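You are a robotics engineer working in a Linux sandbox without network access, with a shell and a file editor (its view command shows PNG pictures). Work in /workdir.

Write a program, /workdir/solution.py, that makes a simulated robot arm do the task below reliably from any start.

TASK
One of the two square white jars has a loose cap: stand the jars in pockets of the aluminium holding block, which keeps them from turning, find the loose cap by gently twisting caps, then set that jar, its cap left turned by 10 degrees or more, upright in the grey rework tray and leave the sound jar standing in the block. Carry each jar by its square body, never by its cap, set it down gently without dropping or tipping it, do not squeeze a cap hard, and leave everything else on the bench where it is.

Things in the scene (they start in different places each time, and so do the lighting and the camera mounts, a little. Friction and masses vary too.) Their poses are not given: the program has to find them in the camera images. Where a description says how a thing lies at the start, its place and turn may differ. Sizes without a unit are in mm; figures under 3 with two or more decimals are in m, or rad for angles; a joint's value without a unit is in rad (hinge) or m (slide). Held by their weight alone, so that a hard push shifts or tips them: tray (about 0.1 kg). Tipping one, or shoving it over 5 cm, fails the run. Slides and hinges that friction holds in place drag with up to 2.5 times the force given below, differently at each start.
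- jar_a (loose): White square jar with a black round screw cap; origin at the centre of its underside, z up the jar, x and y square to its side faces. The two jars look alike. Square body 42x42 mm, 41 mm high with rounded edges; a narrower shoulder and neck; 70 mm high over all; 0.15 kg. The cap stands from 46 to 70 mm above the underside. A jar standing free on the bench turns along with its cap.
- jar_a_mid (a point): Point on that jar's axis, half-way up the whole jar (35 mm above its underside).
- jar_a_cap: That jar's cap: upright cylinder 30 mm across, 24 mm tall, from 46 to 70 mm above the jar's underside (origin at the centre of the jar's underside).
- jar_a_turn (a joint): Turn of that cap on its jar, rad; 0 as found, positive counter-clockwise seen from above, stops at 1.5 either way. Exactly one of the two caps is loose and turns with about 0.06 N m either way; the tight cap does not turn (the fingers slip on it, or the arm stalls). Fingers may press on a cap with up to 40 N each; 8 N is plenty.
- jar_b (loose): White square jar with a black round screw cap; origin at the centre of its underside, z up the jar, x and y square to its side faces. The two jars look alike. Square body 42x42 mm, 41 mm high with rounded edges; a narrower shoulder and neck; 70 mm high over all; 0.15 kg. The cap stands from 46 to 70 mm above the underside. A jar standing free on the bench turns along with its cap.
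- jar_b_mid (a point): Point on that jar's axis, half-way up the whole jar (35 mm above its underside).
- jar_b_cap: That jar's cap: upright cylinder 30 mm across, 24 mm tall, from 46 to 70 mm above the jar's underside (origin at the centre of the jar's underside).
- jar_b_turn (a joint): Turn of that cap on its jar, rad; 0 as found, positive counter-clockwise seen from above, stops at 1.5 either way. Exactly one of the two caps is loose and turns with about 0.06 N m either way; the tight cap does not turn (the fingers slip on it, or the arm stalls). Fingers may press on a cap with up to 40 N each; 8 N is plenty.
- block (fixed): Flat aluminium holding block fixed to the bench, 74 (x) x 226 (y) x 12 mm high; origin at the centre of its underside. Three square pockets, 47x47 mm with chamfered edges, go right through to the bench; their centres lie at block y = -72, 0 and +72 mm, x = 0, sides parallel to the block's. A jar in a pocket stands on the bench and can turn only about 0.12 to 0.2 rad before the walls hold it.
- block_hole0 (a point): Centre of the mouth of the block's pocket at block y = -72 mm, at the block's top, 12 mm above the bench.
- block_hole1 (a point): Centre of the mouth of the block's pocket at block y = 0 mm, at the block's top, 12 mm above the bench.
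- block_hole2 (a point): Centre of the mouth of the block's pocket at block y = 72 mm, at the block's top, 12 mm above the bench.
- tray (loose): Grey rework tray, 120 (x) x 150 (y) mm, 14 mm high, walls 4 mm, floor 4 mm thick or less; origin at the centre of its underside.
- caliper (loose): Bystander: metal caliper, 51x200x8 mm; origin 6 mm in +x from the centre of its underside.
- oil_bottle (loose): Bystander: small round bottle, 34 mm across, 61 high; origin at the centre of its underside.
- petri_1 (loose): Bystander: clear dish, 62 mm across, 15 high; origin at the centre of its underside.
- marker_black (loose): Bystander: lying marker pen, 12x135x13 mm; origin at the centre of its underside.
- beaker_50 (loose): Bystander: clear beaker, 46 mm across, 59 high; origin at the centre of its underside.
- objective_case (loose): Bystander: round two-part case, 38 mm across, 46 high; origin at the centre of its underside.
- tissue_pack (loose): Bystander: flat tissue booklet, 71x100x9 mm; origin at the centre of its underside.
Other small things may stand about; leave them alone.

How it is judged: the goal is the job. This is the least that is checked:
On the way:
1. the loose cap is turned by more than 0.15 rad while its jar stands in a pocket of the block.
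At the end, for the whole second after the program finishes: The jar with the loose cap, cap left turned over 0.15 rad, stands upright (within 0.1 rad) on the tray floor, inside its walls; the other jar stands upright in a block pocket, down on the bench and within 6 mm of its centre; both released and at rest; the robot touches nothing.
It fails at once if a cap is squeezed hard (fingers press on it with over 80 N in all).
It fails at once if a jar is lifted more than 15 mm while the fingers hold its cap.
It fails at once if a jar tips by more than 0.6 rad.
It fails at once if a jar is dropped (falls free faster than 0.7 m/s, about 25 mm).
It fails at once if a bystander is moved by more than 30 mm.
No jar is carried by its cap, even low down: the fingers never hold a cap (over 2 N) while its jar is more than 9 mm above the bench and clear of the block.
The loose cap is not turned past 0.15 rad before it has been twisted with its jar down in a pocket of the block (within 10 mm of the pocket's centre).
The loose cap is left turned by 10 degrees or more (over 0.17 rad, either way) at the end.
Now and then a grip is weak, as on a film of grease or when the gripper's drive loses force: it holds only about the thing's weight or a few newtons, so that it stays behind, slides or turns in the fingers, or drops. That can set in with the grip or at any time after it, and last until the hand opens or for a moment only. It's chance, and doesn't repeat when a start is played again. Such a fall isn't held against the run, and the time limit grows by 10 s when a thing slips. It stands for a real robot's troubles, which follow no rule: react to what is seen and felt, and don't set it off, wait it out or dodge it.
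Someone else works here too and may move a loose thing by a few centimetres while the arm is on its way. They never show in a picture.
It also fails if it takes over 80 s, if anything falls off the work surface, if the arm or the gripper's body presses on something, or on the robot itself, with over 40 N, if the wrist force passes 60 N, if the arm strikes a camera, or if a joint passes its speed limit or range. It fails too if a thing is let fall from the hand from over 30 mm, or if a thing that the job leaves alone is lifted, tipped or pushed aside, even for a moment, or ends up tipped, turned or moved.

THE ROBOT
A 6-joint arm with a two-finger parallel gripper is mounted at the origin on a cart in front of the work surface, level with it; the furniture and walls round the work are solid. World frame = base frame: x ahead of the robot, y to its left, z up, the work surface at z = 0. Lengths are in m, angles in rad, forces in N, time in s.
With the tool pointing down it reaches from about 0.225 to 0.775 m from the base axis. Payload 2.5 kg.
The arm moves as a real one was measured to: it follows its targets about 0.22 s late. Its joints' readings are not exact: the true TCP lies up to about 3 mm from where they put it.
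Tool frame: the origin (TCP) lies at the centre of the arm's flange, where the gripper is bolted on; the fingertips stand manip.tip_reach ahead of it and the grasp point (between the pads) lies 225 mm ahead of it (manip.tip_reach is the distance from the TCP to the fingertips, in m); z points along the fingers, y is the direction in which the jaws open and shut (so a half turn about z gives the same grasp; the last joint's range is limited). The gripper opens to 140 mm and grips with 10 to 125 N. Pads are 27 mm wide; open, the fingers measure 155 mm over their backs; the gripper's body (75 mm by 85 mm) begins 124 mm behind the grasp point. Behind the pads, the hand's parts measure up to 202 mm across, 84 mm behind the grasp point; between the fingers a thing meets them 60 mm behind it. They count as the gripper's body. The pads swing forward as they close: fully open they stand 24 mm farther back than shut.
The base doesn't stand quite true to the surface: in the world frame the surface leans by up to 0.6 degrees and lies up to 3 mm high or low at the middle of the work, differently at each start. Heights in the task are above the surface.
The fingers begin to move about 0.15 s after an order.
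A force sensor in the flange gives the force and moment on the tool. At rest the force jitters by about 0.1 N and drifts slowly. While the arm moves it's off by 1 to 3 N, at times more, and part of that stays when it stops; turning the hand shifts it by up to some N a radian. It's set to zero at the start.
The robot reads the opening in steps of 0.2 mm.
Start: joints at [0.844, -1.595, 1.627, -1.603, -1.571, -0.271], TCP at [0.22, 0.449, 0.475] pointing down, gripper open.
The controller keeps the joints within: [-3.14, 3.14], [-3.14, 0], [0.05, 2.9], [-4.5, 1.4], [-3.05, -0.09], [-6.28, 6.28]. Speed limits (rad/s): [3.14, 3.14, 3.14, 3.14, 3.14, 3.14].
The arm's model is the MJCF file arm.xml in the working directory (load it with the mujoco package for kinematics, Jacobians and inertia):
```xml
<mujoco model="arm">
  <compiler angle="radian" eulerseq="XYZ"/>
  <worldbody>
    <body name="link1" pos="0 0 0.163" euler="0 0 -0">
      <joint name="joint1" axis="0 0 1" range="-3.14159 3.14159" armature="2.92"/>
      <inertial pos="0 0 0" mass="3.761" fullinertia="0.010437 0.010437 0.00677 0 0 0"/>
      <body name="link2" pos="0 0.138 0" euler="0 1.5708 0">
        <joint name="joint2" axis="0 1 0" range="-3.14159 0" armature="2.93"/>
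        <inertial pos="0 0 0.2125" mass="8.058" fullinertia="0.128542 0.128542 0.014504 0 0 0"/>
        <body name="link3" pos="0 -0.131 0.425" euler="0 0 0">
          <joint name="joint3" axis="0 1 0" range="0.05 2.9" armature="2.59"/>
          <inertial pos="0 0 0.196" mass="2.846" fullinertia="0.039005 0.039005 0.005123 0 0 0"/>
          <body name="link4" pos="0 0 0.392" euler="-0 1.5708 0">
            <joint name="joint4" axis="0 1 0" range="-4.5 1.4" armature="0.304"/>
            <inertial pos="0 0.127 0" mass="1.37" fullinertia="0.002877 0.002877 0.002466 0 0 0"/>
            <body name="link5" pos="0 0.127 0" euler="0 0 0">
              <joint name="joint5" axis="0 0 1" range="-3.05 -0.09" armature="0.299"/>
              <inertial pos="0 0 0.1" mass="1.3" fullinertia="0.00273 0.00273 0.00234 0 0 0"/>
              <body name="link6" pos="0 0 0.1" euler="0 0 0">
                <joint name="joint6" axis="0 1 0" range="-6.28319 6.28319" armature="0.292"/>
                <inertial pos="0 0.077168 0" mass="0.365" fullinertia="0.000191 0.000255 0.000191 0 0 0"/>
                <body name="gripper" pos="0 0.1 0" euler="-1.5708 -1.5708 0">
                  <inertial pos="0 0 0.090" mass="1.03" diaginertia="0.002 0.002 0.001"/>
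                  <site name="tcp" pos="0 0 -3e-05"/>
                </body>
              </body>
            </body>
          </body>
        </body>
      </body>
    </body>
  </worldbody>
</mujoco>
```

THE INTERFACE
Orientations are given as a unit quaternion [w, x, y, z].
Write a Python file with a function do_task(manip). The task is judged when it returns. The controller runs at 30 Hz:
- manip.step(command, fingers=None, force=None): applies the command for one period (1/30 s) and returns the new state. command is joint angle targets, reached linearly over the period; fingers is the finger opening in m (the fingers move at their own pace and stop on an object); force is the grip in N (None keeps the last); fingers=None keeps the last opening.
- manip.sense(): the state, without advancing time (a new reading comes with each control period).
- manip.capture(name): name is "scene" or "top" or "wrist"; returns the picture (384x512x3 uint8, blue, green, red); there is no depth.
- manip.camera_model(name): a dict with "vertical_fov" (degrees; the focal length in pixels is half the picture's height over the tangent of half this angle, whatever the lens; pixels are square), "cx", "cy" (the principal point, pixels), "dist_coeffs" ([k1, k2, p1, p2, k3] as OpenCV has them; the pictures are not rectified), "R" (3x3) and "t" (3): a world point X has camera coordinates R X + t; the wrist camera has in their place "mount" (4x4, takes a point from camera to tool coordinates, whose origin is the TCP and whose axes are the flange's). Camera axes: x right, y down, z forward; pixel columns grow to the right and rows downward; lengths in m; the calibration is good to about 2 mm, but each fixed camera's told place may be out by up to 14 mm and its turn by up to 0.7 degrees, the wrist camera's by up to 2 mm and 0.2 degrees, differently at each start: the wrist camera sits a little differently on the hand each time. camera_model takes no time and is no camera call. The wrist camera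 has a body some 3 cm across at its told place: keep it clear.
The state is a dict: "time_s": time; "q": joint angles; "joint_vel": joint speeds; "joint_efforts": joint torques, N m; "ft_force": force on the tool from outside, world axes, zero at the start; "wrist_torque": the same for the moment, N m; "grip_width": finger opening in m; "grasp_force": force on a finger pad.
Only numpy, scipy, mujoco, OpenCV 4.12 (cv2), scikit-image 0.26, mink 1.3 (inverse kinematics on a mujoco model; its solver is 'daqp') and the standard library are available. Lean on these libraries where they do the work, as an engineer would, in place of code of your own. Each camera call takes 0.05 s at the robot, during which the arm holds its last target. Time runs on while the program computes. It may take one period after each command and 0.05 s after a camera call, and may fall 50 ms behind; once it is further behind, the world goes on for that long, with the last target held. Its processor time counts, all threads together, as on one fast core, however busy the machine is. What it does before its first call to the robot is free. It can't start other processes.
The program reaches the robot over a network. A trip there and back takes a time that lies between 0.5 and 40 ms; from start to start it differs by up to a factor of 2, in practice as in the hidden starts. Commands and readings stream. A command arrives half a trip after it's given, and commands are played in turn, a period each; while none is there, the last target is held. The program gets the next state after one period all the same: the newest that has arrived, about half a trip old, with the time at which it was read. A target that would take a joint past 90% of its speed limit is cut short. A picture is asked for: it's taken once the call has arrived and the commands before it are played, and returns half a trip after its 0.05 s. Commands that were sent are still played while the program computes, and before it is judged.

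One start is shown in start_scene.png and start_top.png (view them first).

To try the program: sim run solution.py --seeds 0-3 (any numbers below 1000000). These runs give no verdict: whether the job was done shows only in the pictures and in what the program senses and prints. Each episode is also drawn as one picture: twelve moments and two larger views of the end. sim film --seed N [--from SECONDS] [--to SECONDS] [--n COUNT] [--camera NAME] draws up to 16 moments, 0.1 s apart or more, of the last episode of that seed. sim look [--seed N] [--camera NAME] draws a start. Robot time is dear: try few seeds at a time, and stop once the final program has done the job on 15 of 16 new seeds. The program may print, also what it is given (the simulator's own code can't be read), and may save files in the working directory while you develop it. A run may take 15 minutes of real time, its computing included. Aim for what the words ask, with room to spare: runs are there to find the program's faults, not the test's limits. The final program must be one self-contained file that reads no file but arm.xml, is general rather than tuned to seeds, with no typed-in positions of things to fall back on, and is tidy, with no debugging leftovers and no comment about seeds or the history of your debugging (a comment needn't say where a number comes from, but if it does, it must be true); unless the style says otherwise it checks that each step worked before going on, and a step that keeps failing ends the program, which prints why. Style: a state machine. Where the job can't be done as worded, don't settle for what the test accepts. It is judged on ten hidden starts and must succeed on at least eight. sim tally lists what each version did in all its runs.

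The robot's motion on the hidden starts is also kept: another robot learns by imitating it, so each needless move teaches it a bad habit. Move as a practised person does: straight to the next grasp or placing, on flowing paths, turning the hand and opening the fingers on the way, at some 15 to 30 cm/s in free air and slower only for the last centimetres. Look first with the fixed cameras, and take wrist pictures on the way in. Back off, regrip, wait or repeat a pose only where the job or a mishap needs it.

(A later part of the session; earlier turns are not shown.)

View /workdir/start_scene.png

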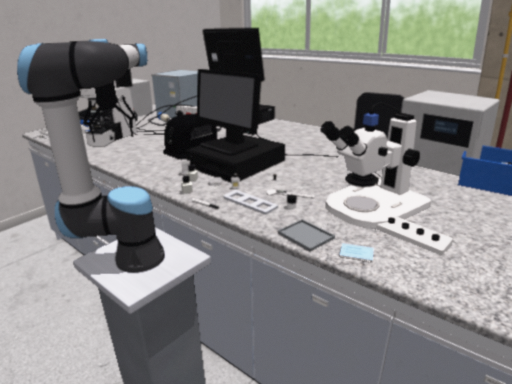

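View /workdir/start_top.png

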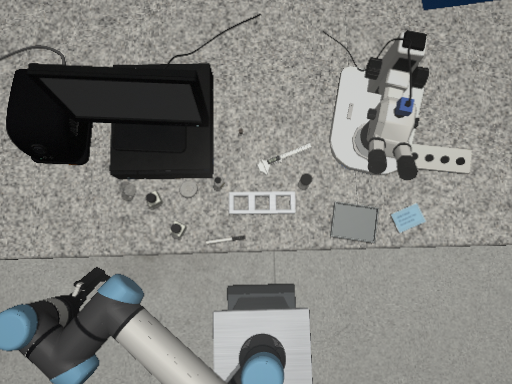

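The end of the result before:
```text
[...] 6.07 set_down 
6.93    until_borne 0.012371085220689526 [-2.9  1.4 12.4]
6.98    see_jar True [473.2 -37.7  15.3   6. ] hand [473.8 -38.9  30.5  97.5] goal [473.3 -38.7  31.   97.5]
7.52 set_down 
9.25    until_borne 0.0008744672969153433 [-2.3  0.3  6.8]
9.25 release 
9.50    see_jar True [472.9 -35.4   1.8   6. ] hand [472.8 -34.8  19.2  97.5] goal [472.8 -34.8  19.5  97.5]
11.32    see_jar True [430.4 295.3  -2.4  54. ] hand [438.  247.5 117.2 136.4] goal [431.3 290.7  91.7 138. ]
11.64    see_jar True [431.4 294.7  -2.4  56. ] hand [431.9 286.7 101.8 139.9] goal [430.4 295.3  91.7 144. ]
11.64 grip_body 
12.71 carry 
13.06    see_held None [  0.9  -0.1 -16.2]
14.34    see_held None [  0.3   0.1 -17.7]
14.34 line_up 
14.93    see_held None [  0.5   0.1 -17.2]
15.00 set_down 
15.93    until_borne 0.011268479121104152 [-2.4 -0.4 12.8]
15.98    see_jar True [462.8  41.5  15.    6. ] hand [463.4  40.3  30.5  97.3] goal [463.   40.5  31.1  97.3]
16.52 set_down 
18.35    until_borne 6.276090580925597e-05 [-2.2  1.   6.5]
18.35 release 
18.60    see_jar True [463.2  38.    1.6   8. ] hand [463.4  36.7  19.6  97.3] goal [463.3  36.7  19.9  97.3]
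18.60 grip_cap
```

```bash
cd /workdir && cp wrap0.txt wrap.txt; awk 'length>120' solution.py; python -m pyflakes solution.py; sim run solution.py --seeds 2001,3000-3007 --film
```

```text
seed 2001: ran (27.01 s, 0.44 s of it while the program computed)
  peaks (forces smoothed over 0.04 s; joint_speed as a share of its limit): {'wrist_N': 17.95, 'joint_speed': 0.36}
  printed:
    16.8 s: the cap in pocket 1 is tight
    19.9 s: the cap in pocket 0 is loose
    done: the jar with the loose cap is in the tray, and the sound one is in the block
seed 3000: ran (28.2 s, 0.45 s of it while the program computed)
  peaks (forces smoothed over 0.04 s; joint_speed as a share of its limit): {'wrist_N': 18.84, 'joint_speed': 0.41}; upsets: ['jar_a was moved 17 mm at 1.2 s']
  printed:
    3.2 s: the jar slipped as it was lifted
    20.7 s: the cap in pocket 1 is loose
    done: the jar with the loose cap is in the tray, and the sound one is in the block
seed 3001: ran (29.39 s, 0.47 s of it while the program computed)
  peaks (forces smoothed over 0.04 s; joint_speed as a share of its limit): {'wrist_N': 20.94, 'joint_speed': 0.42}
  printed:
    11.5 s: the jar slipped as it was lifted
    18.4 s: the cap in pocket 1 is tight
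    21.6 s: the cap in pocket 0 is loose
    done: the jar with the loose cap is in the tray, and the sound one is in the block
seed 3002: ran (27.57 s, 0.44 s of it while the program computed)
  peaks (forces smoothed over 0.04 s; joint_speed as a share of its limit): {'wrist_N': 17.16, 'joint_speed': 0.38}
  printed:
    17.0 s: the cap in pocket 1 is tight
    20.2 s: the cap in pocket 0 is loose
    done: the jar with the loose cap is in the tray, and the sound one is in the block
seed 3003: ran (31.03 s, 0.43 s of it while the program computed)
  peaks (forces smoothed over 0.04 s; joint_speed as a share of its limit): {'wrist_N': 16.33, 'joint_speed': 0.67}
  printed:
    11.9 s: the jar fell
    20.6 s: the cap in pocket 1 is tight
    23.8 s: the cap in pocket 0 is loose
    done: the jar with the loose cap is in the tray, and the sound one is in the block
seed 3004: ran (25.64 s, 0.53 s of it while the program computed)
  peaks (forces smoothed over 0.04 s; joint_speed as a share of its limit): {'wrist_N': 17.66, 'joint_speed': 0.6}
  printed:
    17.6 s: the cap in pocket 1 is loose
    done: the jar with the loose cap is in the tray, and the sound one is in the block
seed 3005: ran (27.88 s, 0.42 s of it while the program computed)
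  peaks (forces smoothed over 0.04 s; joint_speed as a share of its limit): {'wrist_N': 15.99, 'joint_speed': 0.63}; upsets: ['jar_a was moved 35 mm at 1.2 s']
  printed:
    3.5 s: the jar fell
    20.2 s: the cap in pocket 1 is loose
    done: the jar with the loose cap is in the tray, and the sound one is in the block
seed 3006: ran (26.22 s, 0.45 s of it while the program computed)
  peaks (forces smoothed over 0.04 s; joint_speed as a share of its limit): {'wrist_N': 20.46, 'joint_speed': 0.4}; upsets: ['jar_a was moved 27 mm at 1.2 s']
  printed:
    18.6 s: the cap in pocket 1 is loose
    done: the jar with the loose cap is in the tray, and the sound one is in the block
seed 3007: ran (27.43 s, 0.42 s of it while the program computed)
  peaks (forces smoothed over 0.04 s; joint_speed as a share of its limit): {'wrist_N': 14.53, 'joint_speed': 0.6}; upsets: ['jar_a was moved 22 mm at 1.4 s']
  printed:
    16.6 s: the cap in pocket 1 is tight
    19.8 s: the cap in pocket 0 is loose
    done: the jar with the loose cap is in the tray, and the sound one is in the block
seed 2001 drawn, picture: /workdir/pics/film_68_2001.png
seed 3000 drawn, picture: /workdir/pics/film_68_3000.png
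seed 3001 drawn, picture: /workdir/pics/film_68_3001.png
seed 3002 drawn, picture: /workdir/pics/film_68_3002.png
seed 3003 drawn, picture: /workdir/pics/film_68_3003.png
seed 3004 drawn, picture: /workdir/pics/film_68_3004.png
seed 3005 drawn, picture: /workdir/pics/film_68_3005.png
seed 3006 drawn, picture: /workdir/pics/film_68_3006.png
seed 3007 drawn, picture: /workdir/pics/film_68_3007.png
9 run
```

```bash
cd /workdir && sim tally | tail -4; sim film --seed 3003 --from 11.0 --to 14 --n 16; sim film --seed 3005 --from 2.8 --to 5.8 --n 16
```

View /workdir/pics/film_68_3003.png

```text
version 12, dev.py: 2 runs, on seeds 2000-2001; peak wrist force 20 N, highest fall 4 mm, largest shift of a thing to be left alone 0 mm
version 13, dev.py: 3 runs, on seeds 130-132; peak wrist force 50 N, highest fall 4 mm, largest shift of a thing to be left alone 0 mm
version 14, dev.py: 3 runs, on seeds 130-132; peak wrist force 19 N, highest fall 0 mm, largest shift of a thing to be left alone 0 mm
version 15, solution.py as it stands: 9 runs, on seeds 2001,3000-3007; peak wrist force 21 N, highest fall 7 mm, largest shift of a thing to be left alone 0 mm
picture: /workdir/pics/part_3_3003.png
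picture: /workdir/pics/part_4_3005.png
```

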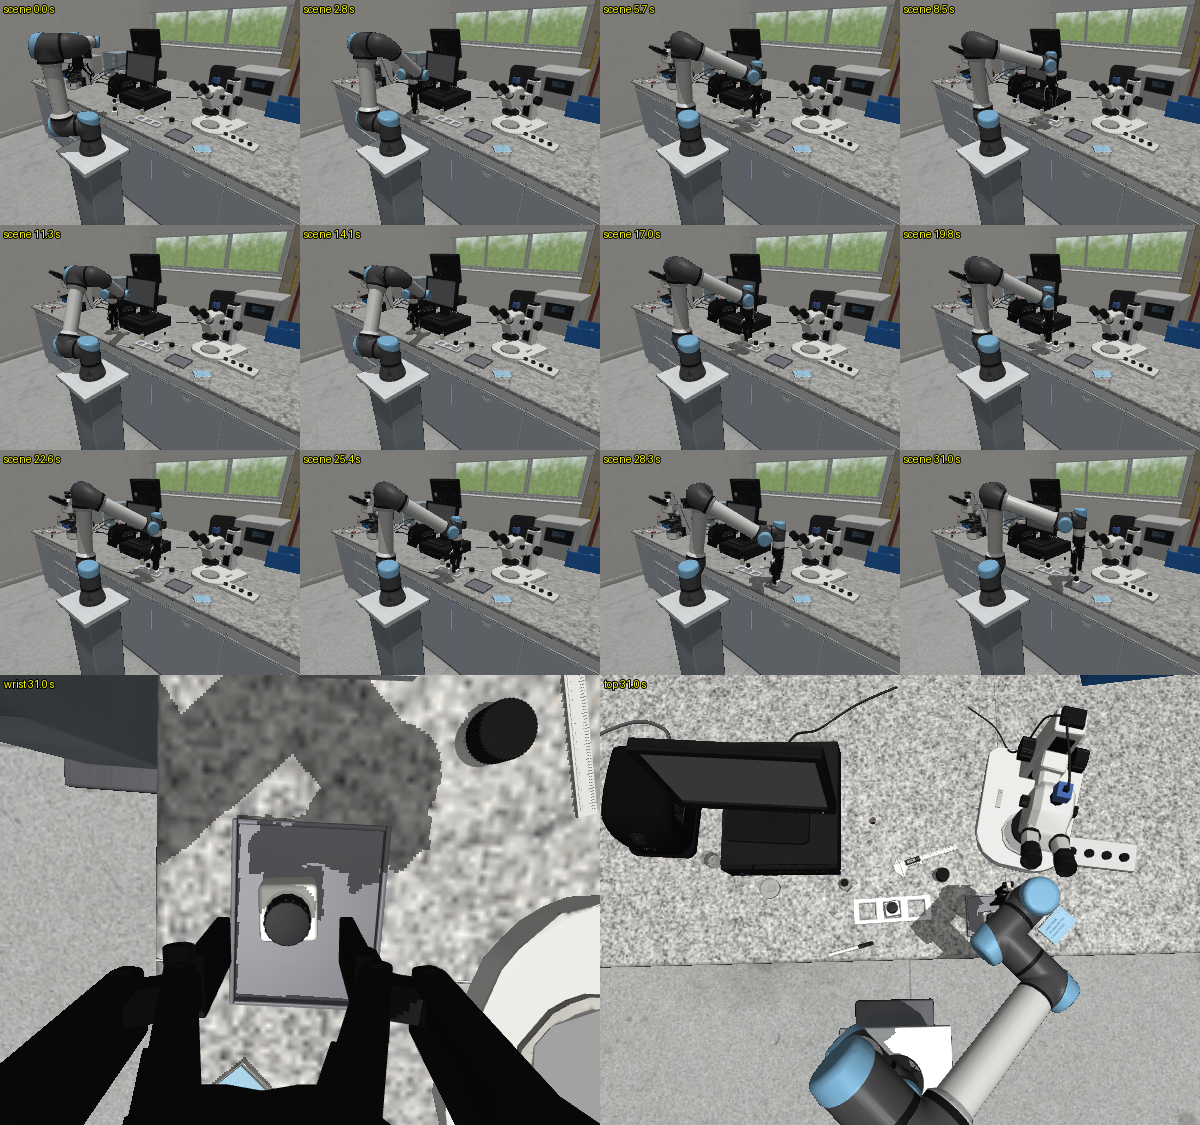

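View /workdir/pics/part_4_3005.png

```bash
cd /workdir && sim film --seed 3005 --from 2.9 --to 4.4 --n 16 --camera wrist;  sim film --seed 3003 --from 11.2 --to 12.7 --n 16 --camera wrist
```

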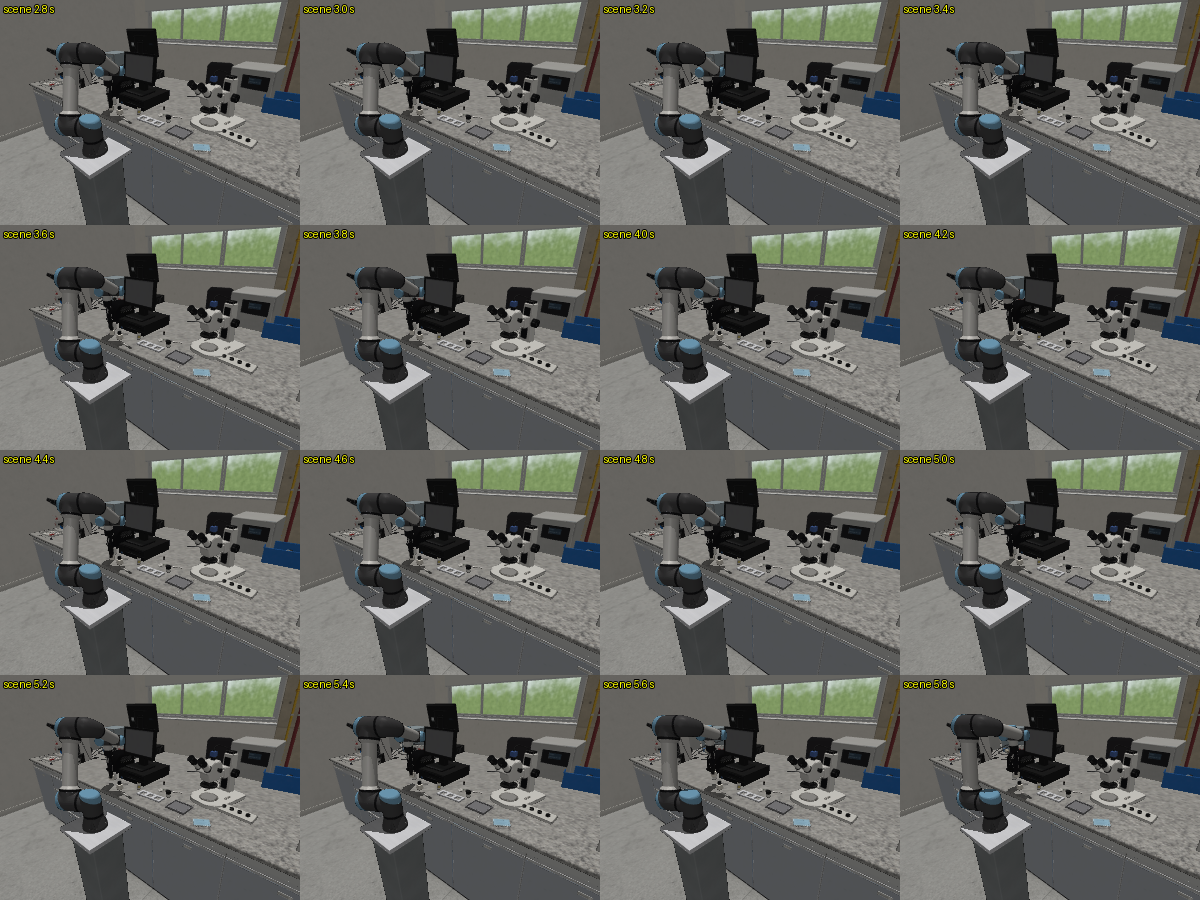

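```text
picture: /workdir/pics/part_5_3005.png
picture: /workdir/pics/part_6_3003.png
```

View /workdir/pics/part_5_3005.png

View /workdir/pics/part_6_3003.png

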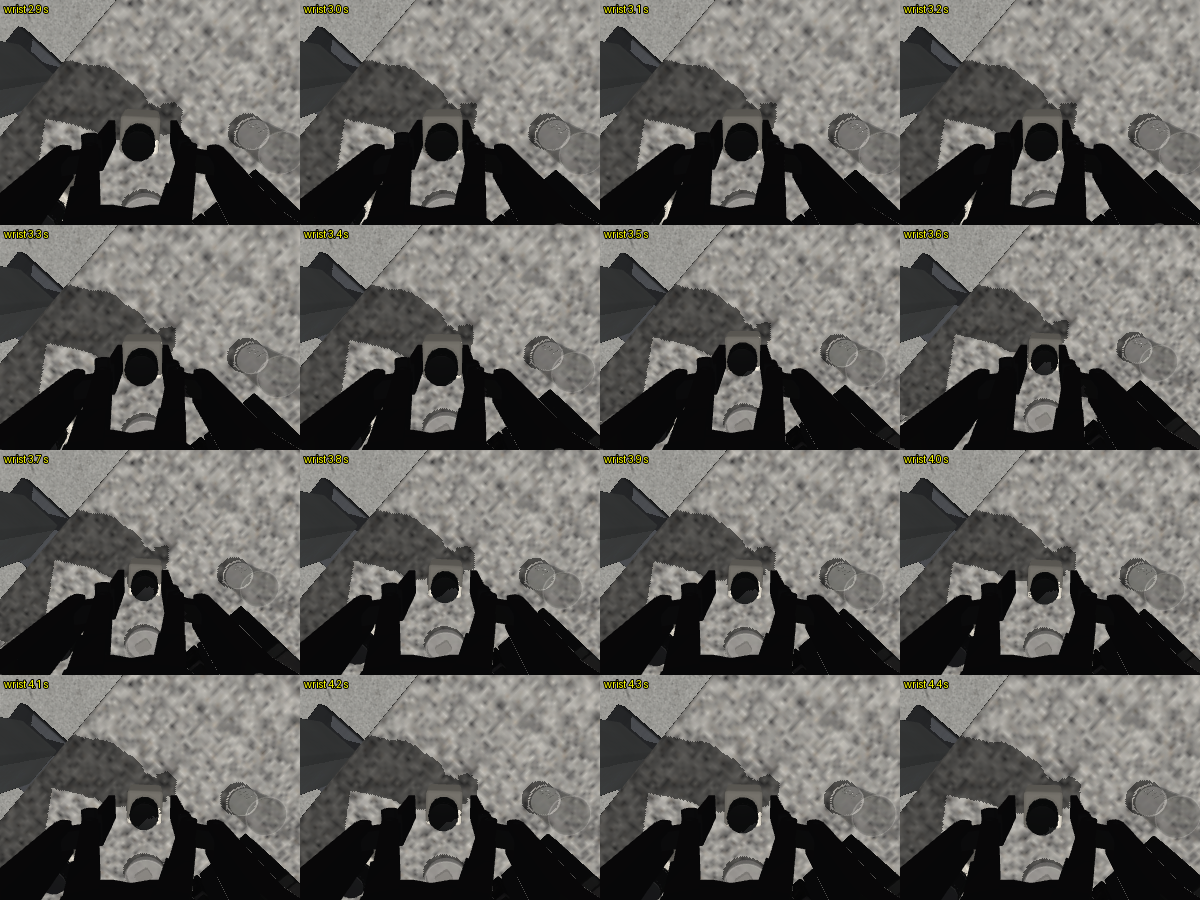

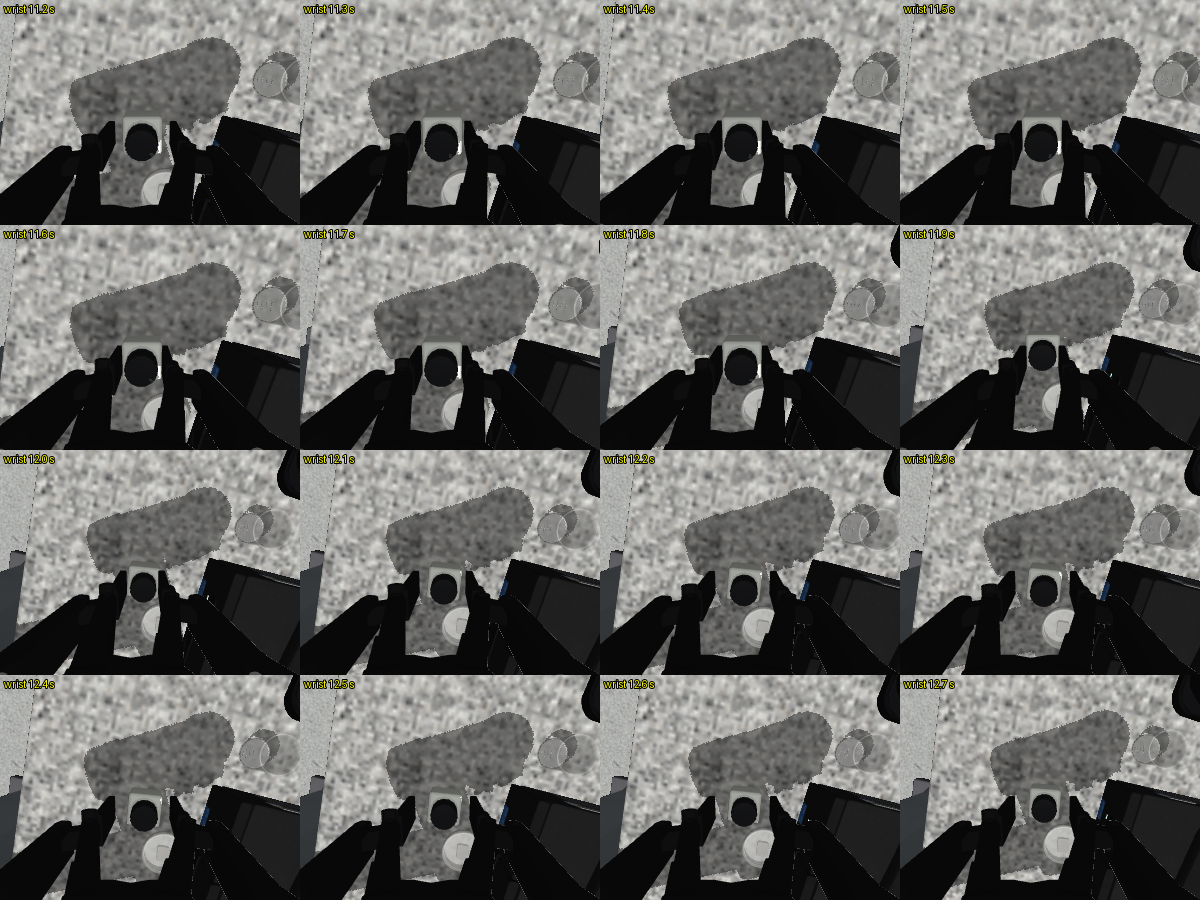

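```bash
cd /workdir && sim run solution.py --seeds 3008-3015 --film; sim tally | tail -1; python - <<'E'
import cv2,glob,numpy as np
ims=[]
for s in range(3000,3016):
    f=sorted(glob.glob(f'pics/film_*_{s}.png'))[-1]; im=cv2.imread(f)[675:]
    a=cv2.resize(im[60:400,130:470],(230,230),interpolation=cv2.INTER_AREA); b=cv2.resize(im[120:330,720:1100],(416,230))
    t=np.hstack([a,b]); cv2.putText(t,str(s),(4,22),0,.8,(0,0,255),2); ims.append(t)
for k in (0,1): cv2.imwrite(f'd/m{k}.png',np.vstack([np.hstack(ims[8*k+i:8*k+i+2]) for i in range(0,8,2)]))
E
```

View /workdir/d/m0.png

View /workdir/d/m1.png

```text
seed 3008: ran (29.25 s, 0.43 s of it while the program computed)
  peaks (forces smoothed over 0.04 s; joint_speed as a share of its limit): {'wrist_N': 15.99, 'joint_speed': 0.36}; upsets: ['jar_a was moved 26 mm at 1.1 s']
  printed:
    3.3 s: the jar slipped as it was lifted
    19.7 s: the cap in pocket 1 is loose
    21.3 s: the jar slipped as it was lifted
    done: the jar with the loose cap is in the tray, and the sound one is in the block
seed 3009: ran (28.73 s, 0.43 s of it while the program computed)
  peaks (forces smoothed over 0.04 s; joint_speed as a share of its limit): {'wrist_N': 19.15, 'joint_speed': 0.41}; upsets: ['jar_a was moved 21 mm at 1.4 s']
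  printed:
    18.3 s: the cap in pocket 1 is tight
    21.4 s: the cap in pocket 0 is loose
    done: the jar with the loose cap is in the tray, and the sound one is in the block
seed 3010: ran (26.22 s, 0.42 s of it while the program computed)
  peaks (forces smoothed over 0.04 s; joint_speed as a share of its limit): {'wrist_N': 18.07, 'joint_speed': 0.44}; upsets: ['jar_a was moved 18 mm at 1.1 s']
  printed:
    18.9 s: the cap in pocket 1 is loose
    done: the jar with the loose cap is in the tray, and the sound one is in the block
seed 3011: ran (25.9 s, 0.44 s of it while the program computed)
  peaks (forces smoothed over 0.04 s; joint_speed as a share of its limit): {'wrist_N': 15.35, 'joint_speed': 0.35}; upsets: ['jar_a was moved 27 mm at 1.4 s']
  printed:
    17.9 s: the cap in pocket 1 is loose
    done: the jar with the loose cap is in the tray, and the sound one is in the block
seed 3012: ran (27.67 s, 0.45 s of it while the program computed)
  peaks (forces smoothed over 0.04 s; joint_speed as a share of its limit): {'wrist_N': 15.54, 'joint_speed': 0.34}
  printed:
    17.2 s: the cap in pocket 1 is tight
    20.4 s: the cap in pocket 0 is loose
    done: the jar with the loose cap is in the tray, and the sound one is in the block
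seed 3013: ran (26.33 s, 0.43 s of it while the program computed)
  peaks (forces smoothed over 0.04 s; joint_speed as a share of its limit): {'wrist_N': 20.29, 'joint_speed': 0.35}
  printed:
    18.8 s: the cap in pocket 1 is loose
    done: the jar with the loose cap is in the tray, and the sound one is in the block
seed 3014: ran (30.42 s, 0.46 s of it while the program computed)
  peaks (forces smoothed over 0.04 s; joint_speed as a share of its limit): {'wrist_N': 16.67, 'joint_speed': 0.41}; upsets: ['jar_a was moved 22 mm at 1.5 s']
  printed:
    3.3 s: the jar slipped as it was lifted
    12.6 s: the jar slipped as it was lifted
    20.0 s: the cap in pocket 1 is tight
    23.1 s: the cap in pocket 0 is loose
    done: the jar with the loose cap is in the tray, and the sound one is in the block
seed 3015: ran (25.68 s, 0.45 s of it while the program computed)
  peaks (forces smoothed over 0.04 s; joint_speed as a share of its limit): {'wrist_N': 15.73, 'joint_speed': 0.51}; upsets: ['jar_a was moved 17 mm at 1.0 s']
  printed:
    17.8 s: the cap in pocket 1 is loose
    done: the jar with the loose cap is in the tray, and the sound one is in the block
seed 3008 drawn, picture: /workdir/pics/film_76_3008.png
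seed 3009 drawn, picture: /workdir/pics/film_76_3009.png
seed 3010 drawn, picture: /workdir/pics/film_76_3010.png
seed 3011 drawn, picture: /workdir/pics/film_76_3011.png
seed 3012 drawn, picture: /workdir/pics/film_76_3012.png
seed 3013 drawn, picture: /workdir/pics/film_76_3013.png
seed 3014 drawn, picture: /workdir/pics/film_76_3014.png
seed 3015 drawn, picture: /workdir/pics/film_76_3015.png
8 run
version 15, solution.py as it stands: 17 runs, on seeds 2001,3000-3015; peak wrist force 21 N, highest fall 7 mm, largest shift of a thing to be left alone 0 mm
```

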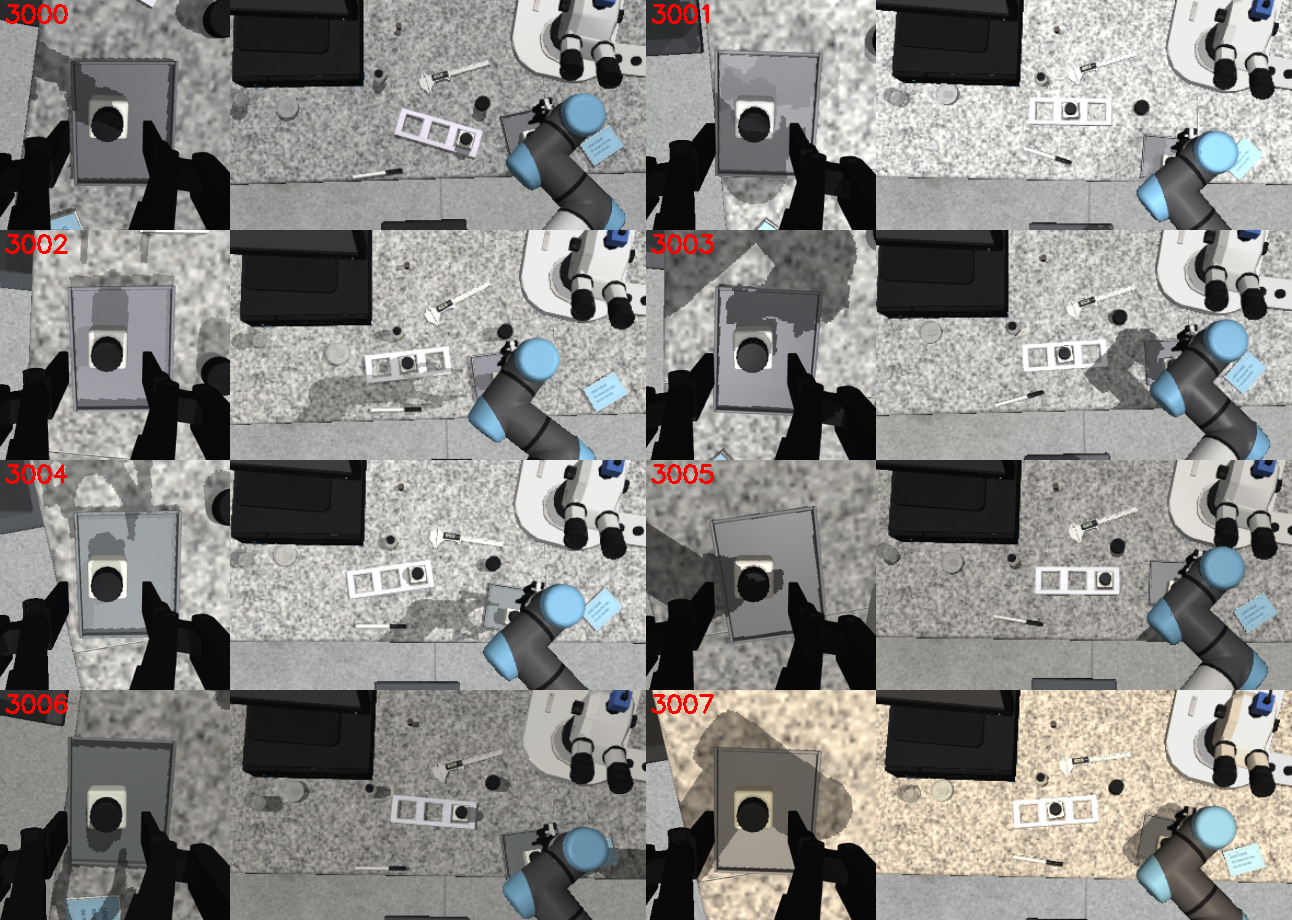

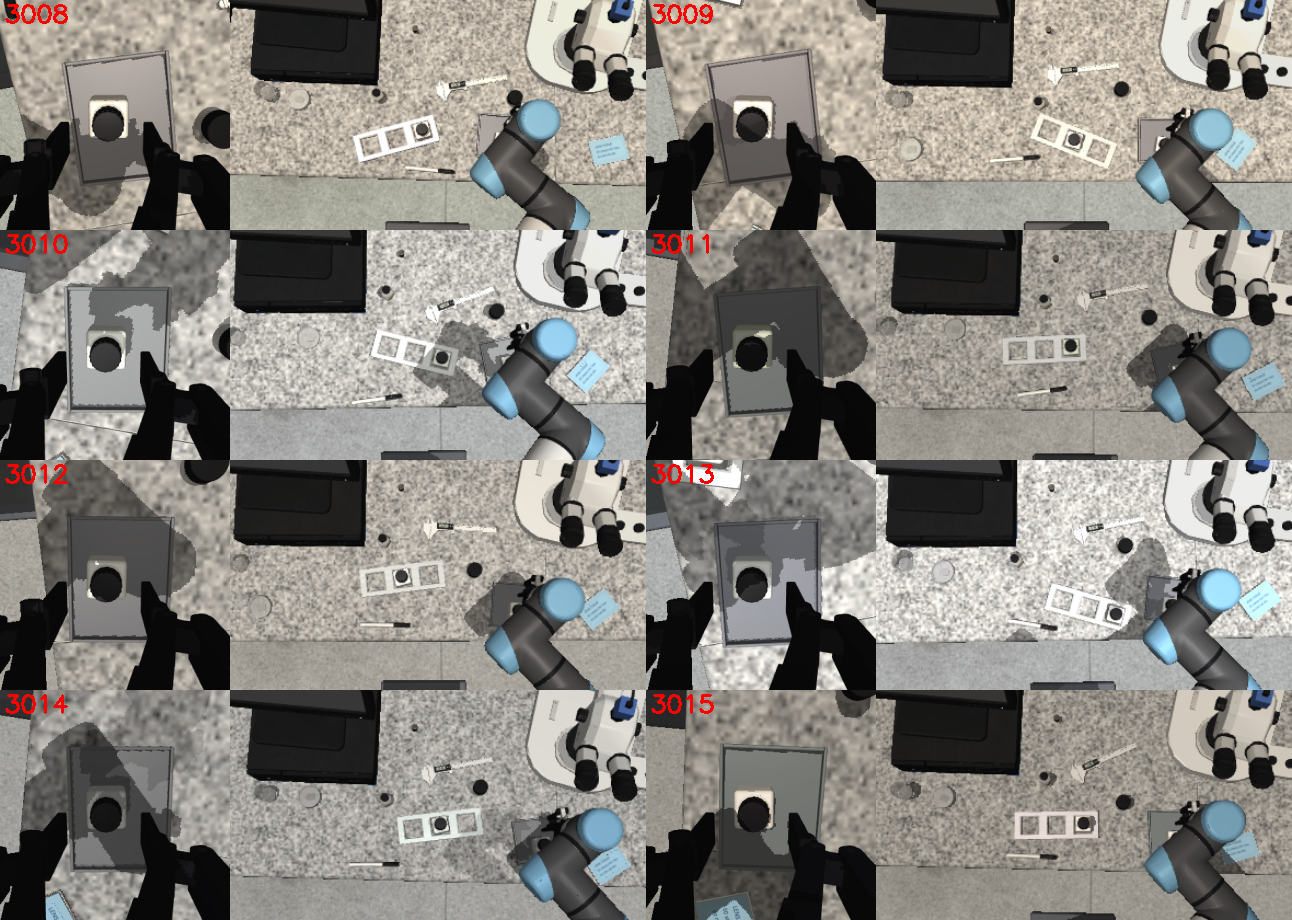

